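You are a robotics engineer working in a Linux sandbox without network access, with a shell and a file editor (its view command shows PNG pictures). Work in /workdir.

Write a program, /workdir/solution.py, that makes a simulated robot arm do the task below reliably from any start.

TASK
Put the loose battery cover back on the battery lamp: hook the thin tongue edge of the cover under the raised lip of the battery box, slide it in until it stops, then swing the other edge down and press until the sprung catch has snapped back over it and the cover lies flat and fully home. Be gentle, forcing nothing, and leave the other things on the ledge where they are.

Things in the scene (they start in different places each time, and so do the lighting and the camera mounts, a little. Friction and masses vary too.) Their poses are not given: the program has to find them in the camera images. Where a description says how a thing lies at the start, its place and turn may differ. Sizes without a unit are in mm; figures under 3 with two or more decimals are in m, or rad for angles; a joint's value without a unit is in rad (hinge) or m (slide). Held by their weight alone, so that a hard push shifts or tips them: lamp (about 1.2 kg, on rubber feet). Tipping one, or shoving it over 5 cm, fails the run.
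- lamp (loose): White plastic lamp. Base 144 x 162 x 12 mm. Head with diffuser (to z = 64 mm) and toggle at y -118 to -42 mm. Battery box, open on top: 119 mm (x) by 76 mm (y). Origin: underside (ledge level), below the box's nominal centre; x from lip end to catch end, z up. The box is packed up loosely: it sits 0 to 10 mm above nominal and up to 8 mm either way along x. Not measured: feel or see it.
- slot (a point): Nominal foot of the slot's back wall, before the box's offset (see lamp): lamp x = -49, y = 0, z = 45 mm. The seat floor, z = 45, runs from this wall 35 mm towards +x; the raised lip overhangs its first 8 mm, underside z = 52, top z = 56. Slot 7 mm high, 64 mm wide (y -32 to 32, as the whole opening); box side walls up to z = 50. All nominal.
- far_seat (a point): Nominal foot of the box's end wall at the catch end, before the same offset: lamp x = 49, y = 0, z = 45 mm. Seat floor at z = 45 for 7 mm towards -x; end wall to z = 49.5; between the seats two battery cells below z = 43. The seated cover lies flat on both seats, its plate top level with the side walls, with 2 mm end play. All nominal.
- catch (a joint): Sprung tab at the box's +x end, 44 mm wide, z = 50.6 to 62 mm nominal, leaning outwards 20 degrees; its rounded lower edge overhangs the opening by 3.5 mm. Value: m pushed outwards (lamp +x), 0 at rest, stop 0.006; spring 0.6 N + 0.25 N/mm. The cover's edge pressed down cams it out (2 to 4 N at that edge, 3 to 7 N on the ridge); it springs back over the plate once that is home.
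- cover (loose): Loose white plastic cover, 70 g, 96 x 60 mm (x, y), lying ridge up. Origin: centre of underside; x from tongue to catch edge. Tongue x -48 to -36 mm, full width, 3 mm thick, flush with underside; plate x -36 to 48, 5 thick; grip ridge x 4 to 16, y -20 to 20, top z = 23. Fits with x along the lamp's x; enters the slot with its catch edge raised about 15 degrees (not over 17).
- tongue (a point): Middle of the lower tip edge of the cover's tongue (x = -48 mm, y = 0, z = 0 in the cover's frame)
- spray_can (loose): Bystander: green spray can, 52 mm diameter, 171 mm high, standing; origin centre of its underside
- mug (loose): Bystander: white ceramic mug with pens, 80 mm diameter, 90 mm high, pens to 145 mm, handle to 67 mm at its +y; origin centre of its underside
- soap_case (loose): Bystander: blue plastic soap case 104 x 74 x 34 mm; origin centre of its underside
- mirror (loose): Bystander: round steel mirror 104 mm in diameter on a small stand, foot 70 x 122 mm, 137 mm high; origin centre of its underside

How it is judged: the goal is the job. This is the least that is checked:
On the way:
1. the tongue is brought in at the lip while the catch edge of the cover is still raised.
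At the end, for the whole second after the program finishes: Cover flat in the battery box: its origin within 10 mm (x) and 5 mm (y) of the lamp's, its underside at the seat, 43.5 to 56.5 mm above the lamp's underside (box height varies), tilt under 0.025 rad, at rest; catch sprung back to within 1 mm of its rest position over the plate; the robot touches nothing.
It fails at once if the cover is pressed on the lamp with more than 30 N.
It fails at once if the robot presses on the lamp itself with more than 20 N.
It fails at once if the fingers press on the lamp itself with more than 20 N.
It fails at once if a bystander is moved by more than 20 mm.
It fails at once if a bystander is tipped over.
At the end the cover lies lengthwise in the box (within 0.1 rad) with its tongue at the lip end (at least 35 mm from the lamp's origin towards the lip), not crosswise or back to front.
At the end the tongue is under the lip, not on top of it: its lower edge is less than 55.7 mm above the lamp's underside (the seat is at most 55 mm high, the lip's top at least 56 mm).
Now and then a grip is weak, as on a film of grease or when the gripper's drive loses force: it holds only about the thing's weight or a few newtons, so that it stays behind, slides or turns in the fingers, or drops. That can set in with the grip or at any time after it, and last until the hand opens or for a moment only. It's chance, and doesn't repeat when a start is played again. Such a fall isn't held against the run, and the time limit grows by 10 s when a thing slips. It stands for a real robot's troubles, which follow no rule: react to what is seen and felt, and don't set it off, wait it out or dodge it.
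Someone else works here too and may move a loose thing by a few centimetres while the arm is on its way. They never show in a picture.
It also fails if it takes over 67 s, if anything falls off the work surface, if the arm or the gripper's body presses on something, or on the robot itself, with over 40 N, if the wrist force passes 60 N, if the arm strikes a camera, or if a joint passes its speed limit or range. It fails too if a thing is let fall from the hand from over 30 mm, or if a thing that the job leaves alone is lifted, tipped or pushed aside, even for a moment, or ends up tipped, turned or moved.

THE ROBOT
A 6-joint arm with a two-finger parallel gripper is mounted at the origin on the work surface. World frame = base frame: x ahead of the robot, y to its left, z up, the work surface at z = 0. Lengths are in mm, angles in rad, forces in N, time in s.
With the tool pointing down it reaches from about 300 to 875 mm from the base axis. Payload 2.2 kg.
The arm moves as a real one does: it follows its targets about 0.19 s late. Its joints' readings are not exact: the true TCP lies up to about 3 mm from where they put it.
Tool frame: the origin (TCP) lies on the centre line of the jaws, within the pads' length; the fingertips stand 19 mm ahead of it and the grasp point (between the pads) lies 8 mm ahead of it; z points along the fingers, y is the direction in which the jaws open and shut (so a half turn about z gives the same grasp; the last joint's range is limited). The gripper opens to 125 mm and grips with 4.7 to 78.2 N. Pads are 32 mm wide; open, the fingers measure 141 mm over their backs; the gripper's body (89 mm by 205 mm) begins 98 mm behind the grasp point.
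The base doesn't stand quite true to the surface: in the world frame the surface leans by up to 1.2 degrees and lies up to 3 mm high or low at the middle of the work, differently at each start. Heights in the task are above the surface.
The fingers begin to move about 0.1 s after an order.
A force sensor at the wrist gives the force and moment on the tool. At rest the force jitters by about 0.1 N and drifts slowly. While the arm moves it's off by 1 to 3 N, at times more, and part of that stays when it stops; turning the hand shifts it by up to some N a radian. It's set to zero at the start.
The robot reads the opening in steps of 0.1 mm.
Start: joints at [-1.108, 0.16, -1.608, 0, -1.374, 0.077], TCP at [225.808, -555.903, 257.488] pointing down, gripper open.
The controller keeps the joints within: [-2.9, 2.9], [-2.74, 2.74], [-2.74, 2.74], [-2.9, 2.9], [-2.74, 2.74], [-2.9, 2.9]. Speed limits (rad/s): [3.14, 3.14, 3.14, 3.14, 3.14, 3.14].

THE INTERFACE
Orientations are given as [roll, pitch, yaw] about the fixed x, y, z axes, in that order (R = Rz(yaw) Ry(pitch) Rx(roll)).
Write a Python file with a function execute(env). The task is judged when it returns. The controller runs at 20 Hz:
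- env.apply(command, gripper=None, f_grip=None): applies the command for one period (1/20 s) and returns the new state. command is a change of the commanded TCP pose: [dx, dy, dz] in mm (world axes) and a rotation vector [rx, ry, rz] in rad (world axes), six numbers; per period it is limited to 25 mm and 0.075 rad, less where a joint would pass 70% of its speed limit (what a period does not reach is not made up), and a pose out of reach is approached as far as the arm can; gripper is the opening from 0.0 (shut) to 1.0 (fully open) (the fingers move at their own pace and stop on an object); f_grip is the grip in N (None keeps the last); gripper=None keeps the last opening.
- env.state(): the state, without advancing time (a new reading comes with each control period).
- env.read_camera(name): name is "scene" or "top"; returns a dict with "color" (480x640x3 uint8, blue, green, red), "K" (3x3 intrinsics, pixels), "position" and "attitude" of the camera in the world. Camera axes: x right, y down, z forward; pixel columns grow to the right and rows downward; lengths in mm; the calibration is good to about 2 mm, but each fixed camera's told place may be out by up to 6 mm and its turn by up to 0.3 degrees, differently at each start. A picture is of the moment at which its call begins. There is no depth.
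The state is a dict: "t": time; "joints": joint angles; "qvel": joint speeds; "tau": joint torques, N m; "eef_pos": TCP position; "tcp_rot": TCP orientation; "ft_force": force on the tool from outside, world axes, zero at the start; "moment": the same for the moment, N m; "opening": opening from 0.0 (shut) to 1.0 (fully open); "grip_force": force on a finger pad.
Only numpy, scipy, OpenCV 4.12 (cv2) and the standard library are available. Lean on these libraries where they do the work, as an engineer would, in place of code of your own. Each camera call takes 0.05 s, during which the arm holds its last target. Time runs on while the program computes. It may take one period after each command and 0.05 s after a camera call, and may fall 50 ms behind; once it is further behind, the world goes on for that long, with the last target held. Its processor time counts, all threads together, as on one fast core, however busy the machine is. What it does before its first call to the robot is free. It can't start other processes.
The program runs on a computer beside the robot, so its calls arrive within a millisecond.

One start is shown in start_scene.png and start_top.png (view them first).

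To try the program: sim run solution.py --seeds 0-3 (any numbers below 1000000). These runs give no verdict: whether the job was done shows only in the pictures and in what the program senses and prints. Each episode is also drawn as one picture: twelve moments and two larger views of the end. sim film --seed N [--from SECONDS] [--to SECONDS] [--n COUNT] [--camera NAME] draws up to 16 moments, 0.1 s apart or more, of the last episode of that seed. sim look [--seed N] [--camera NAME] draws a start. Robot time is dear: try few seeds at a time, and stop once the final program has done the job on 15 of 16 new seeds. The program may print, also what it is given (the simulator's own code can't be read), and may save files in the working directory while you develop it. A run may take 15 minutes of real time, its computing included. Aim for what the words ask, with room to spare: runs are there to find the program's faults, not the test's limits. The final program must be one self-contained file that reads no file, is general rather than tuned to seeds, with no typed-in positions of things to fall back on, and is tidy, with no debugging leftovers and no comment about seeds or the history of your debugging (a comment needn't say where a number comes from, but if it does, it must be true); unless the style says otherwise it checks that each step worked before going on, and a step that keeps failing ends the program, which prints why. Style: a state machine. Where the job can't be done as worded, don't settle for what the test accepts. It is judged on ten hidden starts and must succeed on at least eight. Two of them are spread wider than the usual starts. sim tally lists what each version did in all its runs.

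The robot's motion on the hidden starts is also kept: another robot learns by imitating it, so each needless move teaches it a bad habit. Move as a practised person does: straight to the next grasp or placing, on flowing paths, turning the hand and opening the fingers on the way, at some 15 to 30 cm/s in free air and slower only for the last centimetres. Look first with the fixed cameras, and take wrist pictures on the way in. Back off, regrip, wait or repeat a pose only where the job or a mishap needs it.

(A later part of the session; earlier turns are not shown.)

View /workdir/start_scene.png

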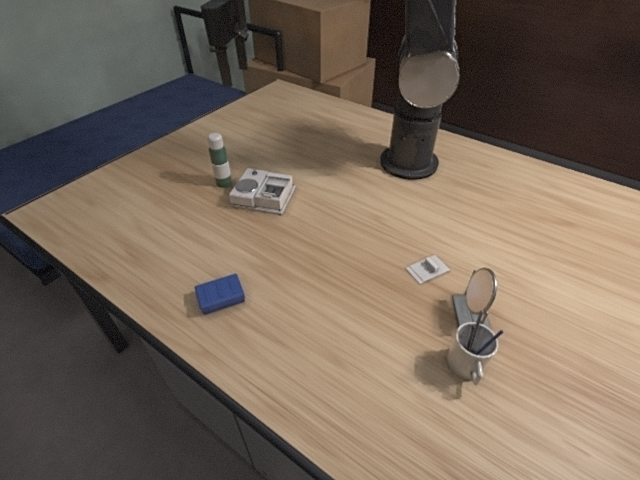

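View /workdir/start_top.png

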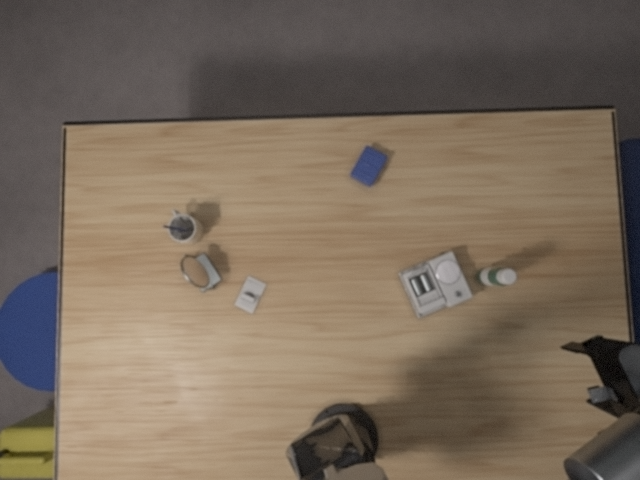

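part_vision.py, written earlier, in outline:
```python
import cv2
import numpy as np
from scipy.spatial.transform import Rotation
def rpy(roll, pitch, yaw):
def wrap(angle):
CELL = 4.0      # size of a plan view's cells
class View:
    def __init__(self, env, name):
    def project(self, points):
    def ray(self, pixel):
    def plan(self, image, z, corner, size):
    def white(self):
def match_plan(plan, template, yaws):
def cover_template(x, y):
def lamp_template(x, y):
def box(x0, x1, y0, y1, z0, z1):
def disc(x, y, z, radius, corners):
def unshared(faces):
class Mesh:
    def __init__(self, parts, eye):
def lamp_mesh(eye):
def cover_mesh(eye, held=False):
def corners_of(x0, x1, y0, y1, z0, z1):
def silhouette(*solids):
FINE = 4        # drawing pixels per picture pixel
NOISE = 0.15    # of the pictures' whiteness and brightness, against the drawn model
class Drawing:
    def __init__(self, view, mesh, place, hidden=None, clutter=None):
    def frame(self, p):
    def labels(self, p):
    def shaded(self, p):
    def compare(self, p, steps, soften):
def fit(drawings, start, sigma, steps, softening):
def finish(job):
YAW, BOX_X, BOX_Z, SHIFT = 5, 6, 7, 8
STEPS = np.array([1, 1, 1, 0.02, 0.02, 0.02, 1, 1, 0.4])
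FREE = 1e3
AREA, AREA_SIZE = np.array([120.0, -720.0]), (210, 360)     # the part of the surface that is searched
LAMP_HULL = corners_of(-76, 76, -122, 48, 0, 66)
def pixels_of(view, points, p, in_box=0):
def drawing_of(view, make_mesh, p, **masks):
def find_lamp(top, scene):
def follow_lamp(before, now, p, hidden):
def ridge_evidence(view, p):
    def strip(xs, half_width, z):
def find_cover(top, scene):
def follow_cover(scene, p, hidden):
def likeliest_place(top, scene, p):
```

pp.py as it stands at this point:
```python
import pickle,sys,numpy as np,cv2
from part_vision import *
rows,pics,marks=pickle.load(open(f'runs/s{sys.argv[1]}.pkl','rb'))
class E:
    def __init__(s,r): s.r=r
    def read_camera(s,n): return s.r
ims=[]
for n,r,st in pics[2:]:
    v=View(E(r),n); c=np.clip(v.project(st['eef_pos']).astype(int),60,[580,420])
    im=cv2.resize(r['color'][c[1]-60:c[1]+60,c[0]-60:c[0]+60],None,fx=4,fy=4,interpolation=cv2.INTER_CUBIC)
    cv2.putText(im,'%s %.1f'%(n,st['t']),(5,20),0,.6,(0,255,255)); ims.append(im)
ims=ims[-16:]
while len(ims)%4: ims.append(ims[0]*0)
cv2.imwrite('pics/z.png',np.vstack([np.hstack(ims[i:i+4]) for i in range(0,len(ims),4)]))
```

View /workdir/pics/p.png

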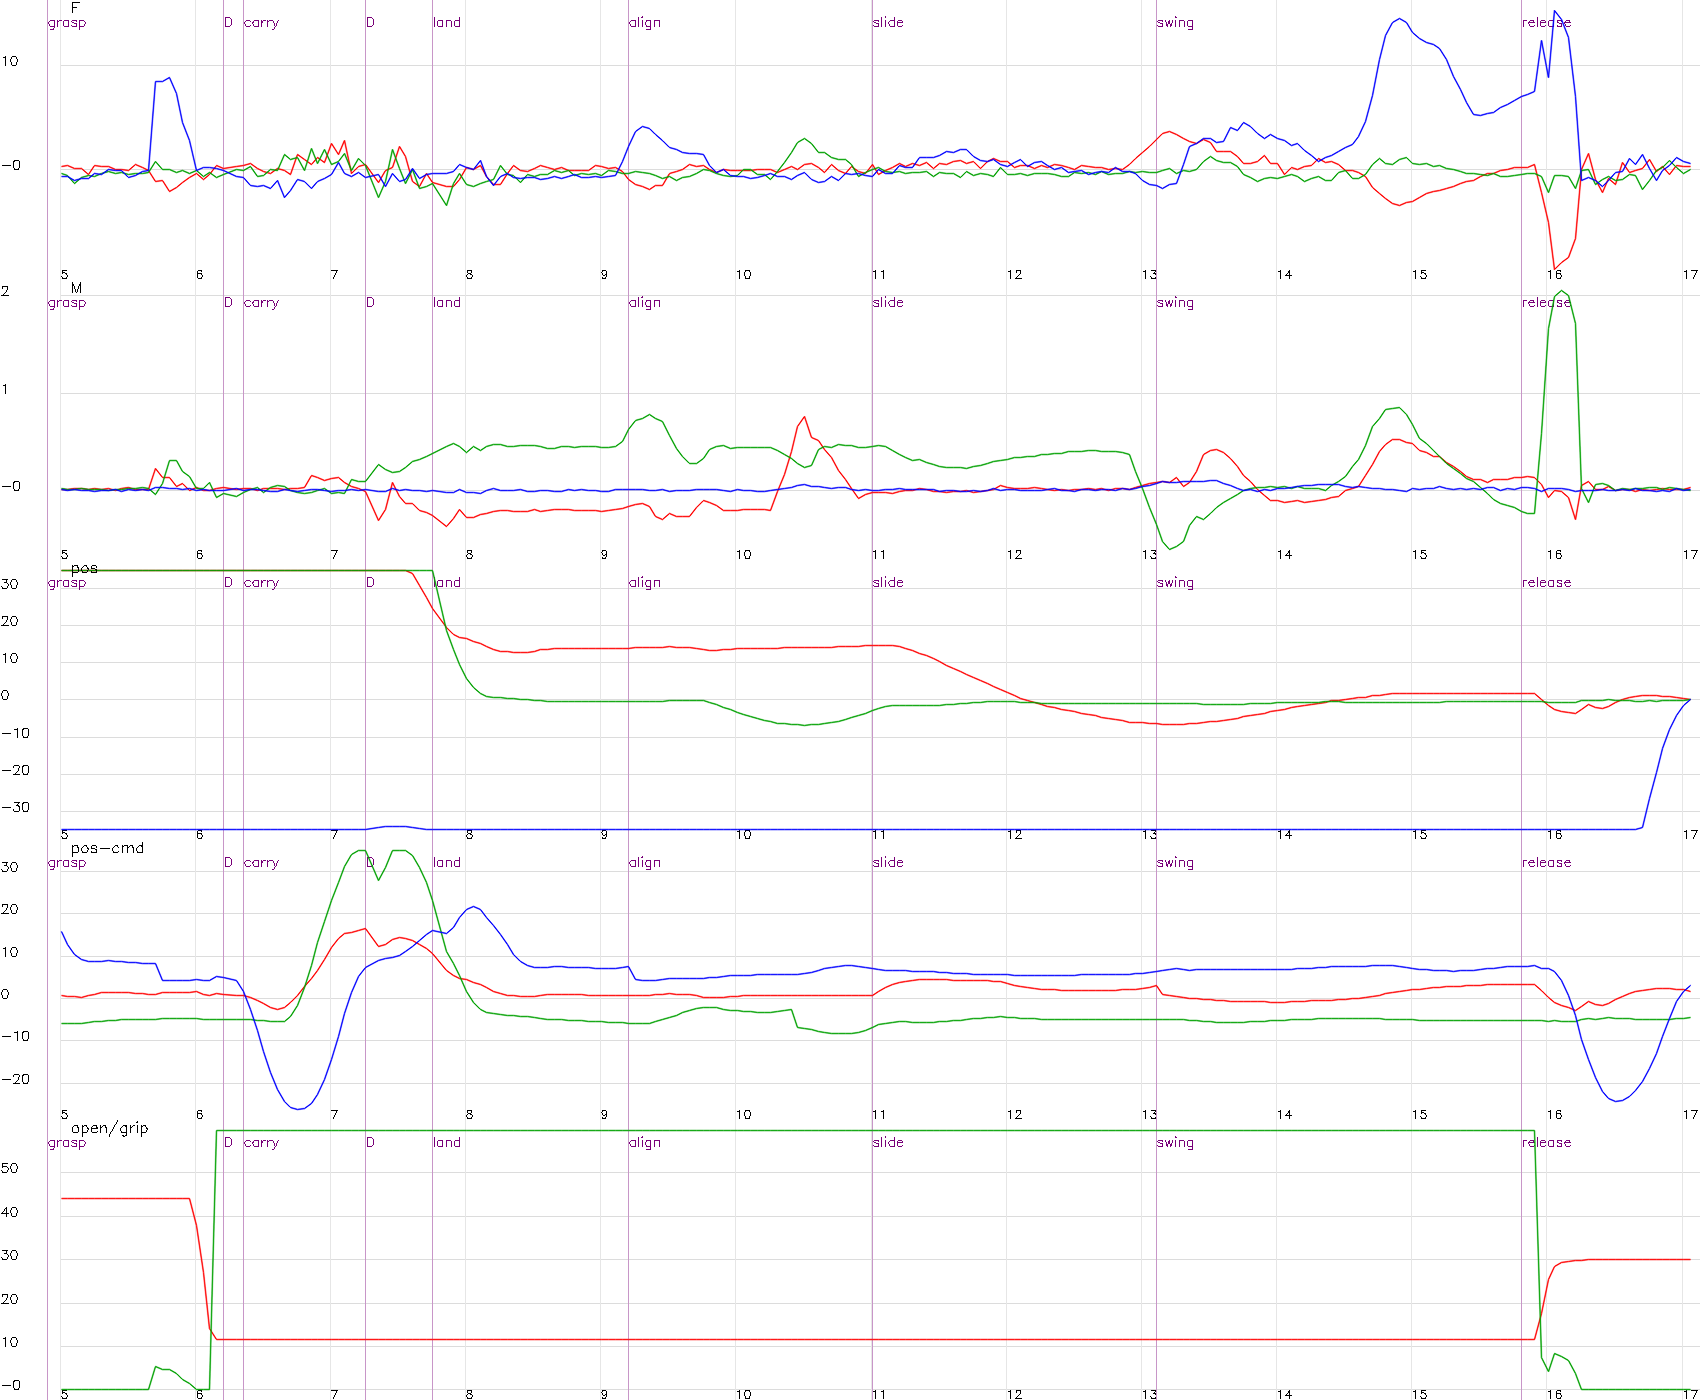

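```bash
cd /workdir; cat > tb.py <<'E'
import pickle,sys,numpy as np
from scipy.spatial.transform import Rotation as Rot
np.set_printoptions(precision=2,suppress=True,linewidth=170,floatmode='fixed',sign=' ')
rows,pics,marks=pickle.load(open(f'runs/s{sys.argv[1]}.pkl','rb'))
t0,t1=map(float,sys.argv[2:4]); R0=None
for r in rows:
    if t0<=r['t']<=t1:
        R=Rot.from_euler('xyz',r['tcp_rot']).as_matrix()@np.array([[0.0, 1, 0], [1, 0, 0], [0, 0, -1]]).T
        if R[0,0]<0: R=R@np.diag([-1,-1,1])
        e=Rot.from_matrix(R).as_euler('xyz'); tg=r['eef_pos']+R@[-58,0,-24]; rd=r['eef_pos']+R@[0,0,-24]
        if R0 is None: R0=Rot.from_euler('z',e[2]).as_matrix(); p0=tg
        print('%.2f'%r['t'],np.degrees(e[:2]),'tg',(tg-p0)@R0,'rd %.2f'%(rd-p0)[2],'F',r['ft_force']@R0,'M',r['moment']@R0,'%.1f %.0f'%(r['opening']*125,r['grip_force']),[m for m,t in marks if abs(t-r['t'])<.01])
E
python3 tb.py 3 12.5 16.4
cat > pp.py <<'E'
import pickle,sys,numpy as np,cv2
from part_vision import *
class E:
    def __init__(s,r): s.r=r
    def read_camera(s,n): return s.r
out=[]
for sd in sys.argv[1:]:
  rows,pics,marks=pickle.load(open(f'runs/s{sd}.pkl','rb'))
  ims=[]
  for d in pics[-1][1][:2]: ims.append(cv2.cvtColor(cv2.resize(np.clip(d*150,0,255).astype('uint8'),(700,350),interpolation=cv2.INTER_CUBIC),8))
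  while len(ims)<2: ims.append(np.zeros((350,700,3),'uint8'))
  n,r,st=[p for p in pics if p[0]=='scene'][-1]
  v=View(E(r),n); c=np.clip(v.project(np.r_[st['eef_pos'][:2],50]).astype(int),60,[580,420])
  im=cv2.resize(r['color'][c[1]-35:c[1]+35,c[0]-45:c[0]+45],None,fx=5,fy=5,interpolation=cv2.INTER_CUBIC)
  cv2.putText(im,'s%s %.1f'%(sd,st['t']),(5,20),0,.6,(0,255,255)); ims.append(im); out.append(np.hstack(ims))
cv2.imwrite('pics/z.png',np.vstack(out))
E
python3 pp.py 3
```

View /workdir/pics/z.png

```text
12.51 [  0.01 -14.46] tg [ 0.00  0.00  0.00] rd 14.49 F [-0.00 -0.27 -0.17] M [ 0.01  0.40 -0.01] 11.7 60 []
12.56 [  0.01 -14.46] tg [-0.36 -0.01 -0.01] rd 14.48 F [ 0.44 -0.35 -0.09] M [ 0.01  0.40  0.01] 11.7 60 []
12.61 [  0.01 -14.47] tg [-0.69 -0.01 -0.00] rd 14.49 F [ 0.28 -0.25 -0.43] M [ 0.02  0.41  0.01] 11.7 60 []
12.66 [  0.01 -14.47] tg [-1.02 -0.01 -0.01] rd 14.48 F [ 0.22 -0.41 -0.25] M [ 0.01  0.41 -0.00] 11.7 60 []
12.71 [  0.01 -14.47] tg [-1.37 -0.01 -0.02] rd 14.47 F [ 0.24 -0.14 -0.17] M [ 0.02  0.40  0.00] 11.7 60 []
12.76 [  0.01 -14.47] tg [-1.69 -0.01 -0.02] rd 14.47 F [ 0.04 -0.49 -0.22] M [-0.00  0.39  0.01] 11.7 60 []
12.81 [  0.01 -14.47] tg [-2.04 -0.00 -0.06] rd 14.43 F [ 0.10 -0.33  0.22] M [ 0.01  0.40  0.00] 11.7 60 []
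12.86 [  0.01 -14.47] tg [-2.37  0.00 -0.07] rd 14.43 F [ 0.04 -0.31 -0.17] M [ 0.02  0.39  0.02] 11.7 60 []
12.91 [  0.01 -14.47] tg [-2.71  0.01 -0.09] rd 14.40 F [ 0.48 -0.12 -0.19] M [ 0.01  0.37  0.01] 11.7 60 []
12.96 [  0.01 -14.50] tg [-2.84 -0.00 -0.06] rd 14.46 F [ 1.11 -0.27 -0.38] M [ 0.03  0.20  0.01] 11.7 60 []
13.01 [  0.01 -14.53] tg [-2.93  0.02  0.01] rd 14.56 F [ 1.67 -0.18 -0.99] M [ 0.05  0.02  0.04] 11.7 60 []
13.06 [  0.01 -14.56] tg [-3.03  0.04  0.04] rd 14.62 F [ 2.26 -0.25 -1.44] M [ 0.07 -0.18  0.05] 11.7 60 []
13.11 [  0.00 -14.59] tg [-3.08  0.03  0.12] rd 14.73 F [ 2.87 -0.24 -1.55] M [ 0.08 -0.35  0.07] 11.7 60 ['swing']
13.16 [ -0.00 -14.62] tg [-3.16  0.01  0.19] rd 14.83 F [ 3.52 -0.05 -1.79] M [ 0.09 -0.53  0.09] 11.7 60 []
13.21 [ -0.01 -14.64] tg [-3.21  0.02  0.22] rd 14.88 F [ 3.65  0.13 -1.39] M [ 0.08 -0.61  0.08] 11.7 60 []
13.26 [ -0.01 -14.63] tg [-3.18 -0.02  0.18] rd 14.82 F [ 3.43 -0.32 -1.29] M [ 0.14 -0.58  0.08] 11.7 60 []
13.31 [ -0.01 -14.58] tg [-3.23 -0.01 -0.14] rd 14.47 F [ 2.96 -0.11  0.47] M [ 0.04 -0.53  0.09] 11.7 60 []
13.36 [  0.03 -14.49] tg [-3.21 -0.02 -0.48] rd 14.03 F [ 2.75 -0.12  2.25] M [ 0.09 -0.36  0.09] 11.7 60 []
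13.41 [  0.05 -14.32] tg [-3.16 -0.08 -0.50] rd 13.85 F [ 2.54  0.08  2.54] M [ 0.20 -0.27  0.09] 11.7 60 []
13.46 [  0.07 -14.10] tg [-3.14 -0.22 -0.56] rd 13.57 F [ 2.89  0.78  2.98] M [ 0.37 -0.30  0.09] 11.7 60 []
13.51 [  0.07 -13.83] tg [-3.12 -0.25 -0.61] rd 13.25 F [ 2.63  1.31  2.99] M [ 0.41 -0.24  0.10] 11.7 60 []
13.56 [  0.06 -13.51] tg [-3.10 -0.27 -0.62] rd 12.93 F [ 1.74  0.94  2.61] M [ 0.42 -0.18  0.10] 11.7 60 []
13.61 [  0.05 -13.13] tg [-3.10 -0.25 -0.65] rd 12.53 F [ 1.72  0.70  2.74] M [ 0.39 -0.13  0.07] 11.7 60 []
13.66 [  0.04 -12.72] tg [-3.08 -0.23 -0.64] rd 12.13 F [ 1.74  0.70  4.05] M [ 0.33 -0.08  0.05] 11.7 60 []
13.71 [  0.02 -12.25] tg [-3.08 -0.22 -0.65] rd 11.66 F [ 1.25  0.30  3.77] M [ 0.25 -0.04  0.02] 11.7 60 []
13.76 [  0.01 -11.75] tg [-3.06 -0.18 -0.63] rd 11.19 F [ 0.65 -0.46  4.55] M [ 0.15 -0.00 -0.00] 11.7 60 []
13.81 [ -0.00 -11.22] tg [-3.04 -0.15 -0.60] rd 10.68 F [ 0.64 -0.78  4.19] M [ 0.09  0.02  0.00] 11.7 60 []
13.86 [ -0.01 -10.66] tg [-3.03 -0.13 -0.56] rd 10.17 F [ 0.83 -1.09  3.49] M [ 0.01  0.03 -0.02] 11.7 60 []
13.91 [ -0.01 -10.06] tg [-3.04 -0.08 -0.52] rd 9.61 F [ 1.38 -0.80  2.97] M [-0.05  0.03  0.01] 11.7 60 []
13.96 [-0.01 -9.44] tg [-3.06 -0.04 -0.47] rd 9.05 F [ 0.64 -0.70  3.38] M [-0.10  0.04 -0.00] 11.7 60 []
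14.01 [-0.01 -8.81] tg [-3.10  0.01 -0.42] rd 8.46 F [ 0.58 -0.87  3.01] M [-0.11  0.03  0.02] 11.7 60 []
14.06 [-0.01 -8.16] tg [-3.11  0.08 -0.37] rd 7.86 F [-0.46 -0.64  2.78] M [-0.13  0.04  0.02] 11.7 60 []
14.11 [-0.00 -7.50] tg [-3.14  0.13 -0.31] rd 7.26 F [ 0.20 -0.44  2.30] M [-0.11  0.02  0.03] 11.7 60 []
14.16 [ 0.00 -6.84] tg [-3.14  0.18 -0.19] rd 6.72 F [ 0.08 -0.64  2.51] M [-0.11  0.04  0.04] 11.7 60 []
14.21 [ 0.01 -6.19] tg [-3.15  0.20 -0.13] rd 6.13 F [ 0.30 -1.08  1.89] M [-0.12  0.02  0.05] 11.7 60 []
14.26 [ 0.01 -5.54] tg [-3.17  0.23 -0.08] rd 5.52 F [ 0.37 -0.79  1.34] M [-0.12  0.02  0.05] 11.7 60 []
14.31 [ 0.01 -4.91] tg [-3.17  0.24 -0.04] rd 4.93 F [ 1.09 -0.63  0.83] M [-0.10  0.02  0.06] 11.7 60 []
14.36 [ 0.01 -4.30] tg [-3.23  0.27 -0.12] rd 4.23 F [ 0.75 -1.01  1.19] M [-0.09 -0.00  0.06] 11.7 60 []
14.41 [ 0.01 -3.72] tg [-3.21  0.26 -0.10] rd 3.65 F [ 0.77 -1.02  1.39] M [-0.08  0.05  0.06] 11.7 60 []
14.46 [ 0.02 -3.15] tg [-3.23  0.26 -0.14] rd 3.05 F [ 0.47 -0.27  1.77] M [-0.07  0.09  0.06] 11.7 60 []
14.51 [ 0.02 -2.63] tg [-3.23  0.24 -0.20] rd 2.46 F [-0.09 -0.03  2.09] M [ 0.00  0.15  0.04] 11.7 60 []
14.56 [ 0.02 -2.14] tg [-3.24  0.24 -0.27] rd 1.90 F [-0.10 -0.81  2.46] M [ 0.02  0.25  0.03] 11.7 60 []
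14.61 [ 0.02 -1.69] tg [-3.29  0.23 -0.43] rd 1.28 F [-0.23 -0.82  3.16] M [ 0.04  0.32  0.04] 11.7 60 []
14.66 [ 0.02 -1.29] tg [-3.29  0.21 -0.51] rd 0.80 F [-0.67 -0.49  4.61] M [ 0.16  0.46  0.02] 11.7 60 []
14.71 [ 0.02 -0.96] tg [-3.13  0.22 -0.28] rd 0.69 F [-1.72  0.50  7.11] M [ 0.27  0.65  0.02] 11.7 60 []
14.76 [ 0.01 -0.67] tg [-3.01  0.20 -0.05] rd 0.63 F [-2.27  1.12 10.60] M [ 0.40  0.74  0.02] 11.7 60 []
14.81 [ 0.01 -0.43] tg [-2.89  0.17  0.15] rd 0.59 F [-2.73  0.65 12.86] M [ 0.47  0.83  0.01] 11.7 60 []
14.86 [ 0.01 -0.26] tg [-2.81  0.17  0.30] rd 0.56 F [-3.21  0.54 14.15] M [ 0.52  0.84  0.01] 11.7 60 []
14.91 [ 0.00 -0.15] tg [-2.76  0.17  0.40] rd 0.55 F [-3.38  0.98 14.51] M [ 0.53  0.85  0.00] 11.7 60 []
14.96 [-0.00 -0.08] tg [-2.75  0.17  0.46] rd 0.55 F [-3.13  1.15 14.13] M [ 0.49  0.78 -0.01] 11.7 60 []
15.01 [-0.01 -0.05] tg [-2.75  0.18  0.50] rd 0.56 F [-3.04  0.62 13.18] M [ 0.48  0.68  0.02] 11.7 60 []
15.06 [-0.01 -0.05] tg [-2.78  0.19  0.51] rd 0.56 F [-2.64  0.50 12.55] M [ 0.41  0.53  0.01] 11.7 60 []
15.11 [-0.01 -0.04] tg [-2.79  0.19  0.53] rd 0.57 F [-2.28  0.61 12.22] M [ 0.39  0.48  0.01] 11.7 60 []
15.16 [-0.02 -0.04] tg [-2.80  0.20  0.54] rd 0.58 F [-2.06  0.34 12.01] M [ 0.35  0.41  0.02] 11.7 60 []
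15.21 [-0.02 -0.04] tg [-2.80  0.20  0.54] rd 0.58 F [-1.98  0.40 11.64] M [ 0.35  0.35  0.04] 11.7 60 []
15.26 [-0.02 -0.04] tg [-2.83  0.21  0.55] rd 0.59 F [-1.77  0.17 10.55] M [ 0.29  0.28  0.02] 11.7 60 []
15.31 [-0.02 -0.05] tg [-2.83  0.22  0.57] rd 0.62 F [-1.57 -0.02  8.93] M [ 0.24  0.22  0.01] 11.7 60 []
15.36 [-0.02 -0.06] tg [-2.87  0.22  0.56] rd 0.62 F [-1.33 -0.20  7.74] M [ 0.19  0.17  0.02] 11.7 60 []
15.41 [-0.02 -0.06] tg [-2.87  0.22  0.57] rd 0.64 F [-1.16 -0.37  6.48] M [ 0.14  0.12  0.01] 11.7 60 []
15.46 [-0.02 -0.07] tg [-2.87  0.23  0.59] rd 0.66 F [-1.02 -0.40  5.34] M [ 0.11  0.09  0.02] 11.7 60 []
15.51 [-0.02 -0.08] tg [-2.88  0.23  0.58] rd 0.66 F [-0.65 -0.49  5.24] M [ 0.12  0.03  0.01] 11.7 60 []
15.56 [-0.02 -0.09] tg [-2.90  0.23  0.58] rd 0.67 F [-0.38 -0.56  5.41] M [ 0.09 -0.03  0.02] 11.7 60 []
15.61 [-0.03 -0.09] tg [-2.91  0.24  0.57] rd 0.67 F [-0.38 -0.37  5.52] M [ 0.11 -0.09  0.03] 11.7 60 []
15.66 [-0.03 -0.10] tg [-2.92  0.23  0.56] rd 0.66 F [-0.05 -0.69  6.00] M [ 0.11 -0.14  0.00] 11.7 60 []
15.71 [-0.03 -0.10] tg [-2.93  0.23  0.56] rd 0.66 F [ 0.07 -0.61  6.24] M [ 0.11 -0.16  0.02] 11.7 60 []
15.76 [-0.03 -0.10] tg [-2.92  0.24  0.55] rd 0.65 F [ 0.21 -0.55  6.68] M [ 0.13 -0.18  0.01] 11.7 60 []
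15.81 [-0.03 -0.10] tg [-2.93  0.24  0.54] rd 0.64 F [ 0.20 -0.48  6.99] M [ 0.13 -0.21  0.03] 11.7 60 ['release']
15.86 [-0.03 -0.10] tg [-2.95  0.23  0.53] rd 0.64 F [ 0.19 -0.34  7.19] M [ 0.14 -0.24  0.03] 11.7 60 []
15.91 [-0.03 -0.11] tg [-2.93  0.23  0.54] rd 0.65 F [ 0.51 -0.36  7.52] M [ 0.13 -0.23  0.02] 11.7 60 []
15.96 [-0.02  0.08] tg [-4.47  0.33  0.10] rd 0.01 F [-2.20 -0.69 12.43] M [ 0.06  0.58 -0.01] 17.7 7 []
16.01 [-0.04  0.29] tg [-6.26  0.06  0.44] rd 0.14 F [-5.10 -2.22  8.81] M [-0.08  1.66  0.02] 25.5 4 []
16.06 [-0.03  0.47] tg [-7.49  0.08  0.49] rd 0.01 F [-9.61 -0.51 15.33] M [ 0.00  1.99  0.02] 28.4 8 []
16.11 [-0.03  0.53] tg [-7.98  0.09  0.58] rd 0.05 F [-8.93 -0.51 14.41] M [-0.01  2.06  0.01] 29.4 8 []
16.16 [-0.03  0.55] tg [-8.23  0.12  0.67] rd 0.11 F [-8.37 -0.69 12.66] M [-0.07  2.00  0.01] 29.7 7 []
16.21 [-0.02  0.55] tg [-8.54  0.17  0.87] rd 0.31 F [-6.62 -1.75  7.03] M [-0.30  1.71 -0.01] 29.9 4 []
16.26 [ 0.01  0.33] tg [-7.37  0.52  1.15] rd 0.82 F [-0.02 -0.03 -1.00] M [ 0.05  0.02 -0.00] 29.9 0 []
16.31 [-0.01  0.11] tg [-5.89  0.69  3.44] rd 3.33 F [ 1.52  0.02 -0.72] M [ 0.09 -0.13  0.00] 30.0 0 []
16.36 [-0.00  0.15] tg [-6.60  0.58  7.50] rd 7.35 F [-0.93 -1.43 -1.00] M [ 0.01  0.06 -0.00] 30.0 0 []
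```

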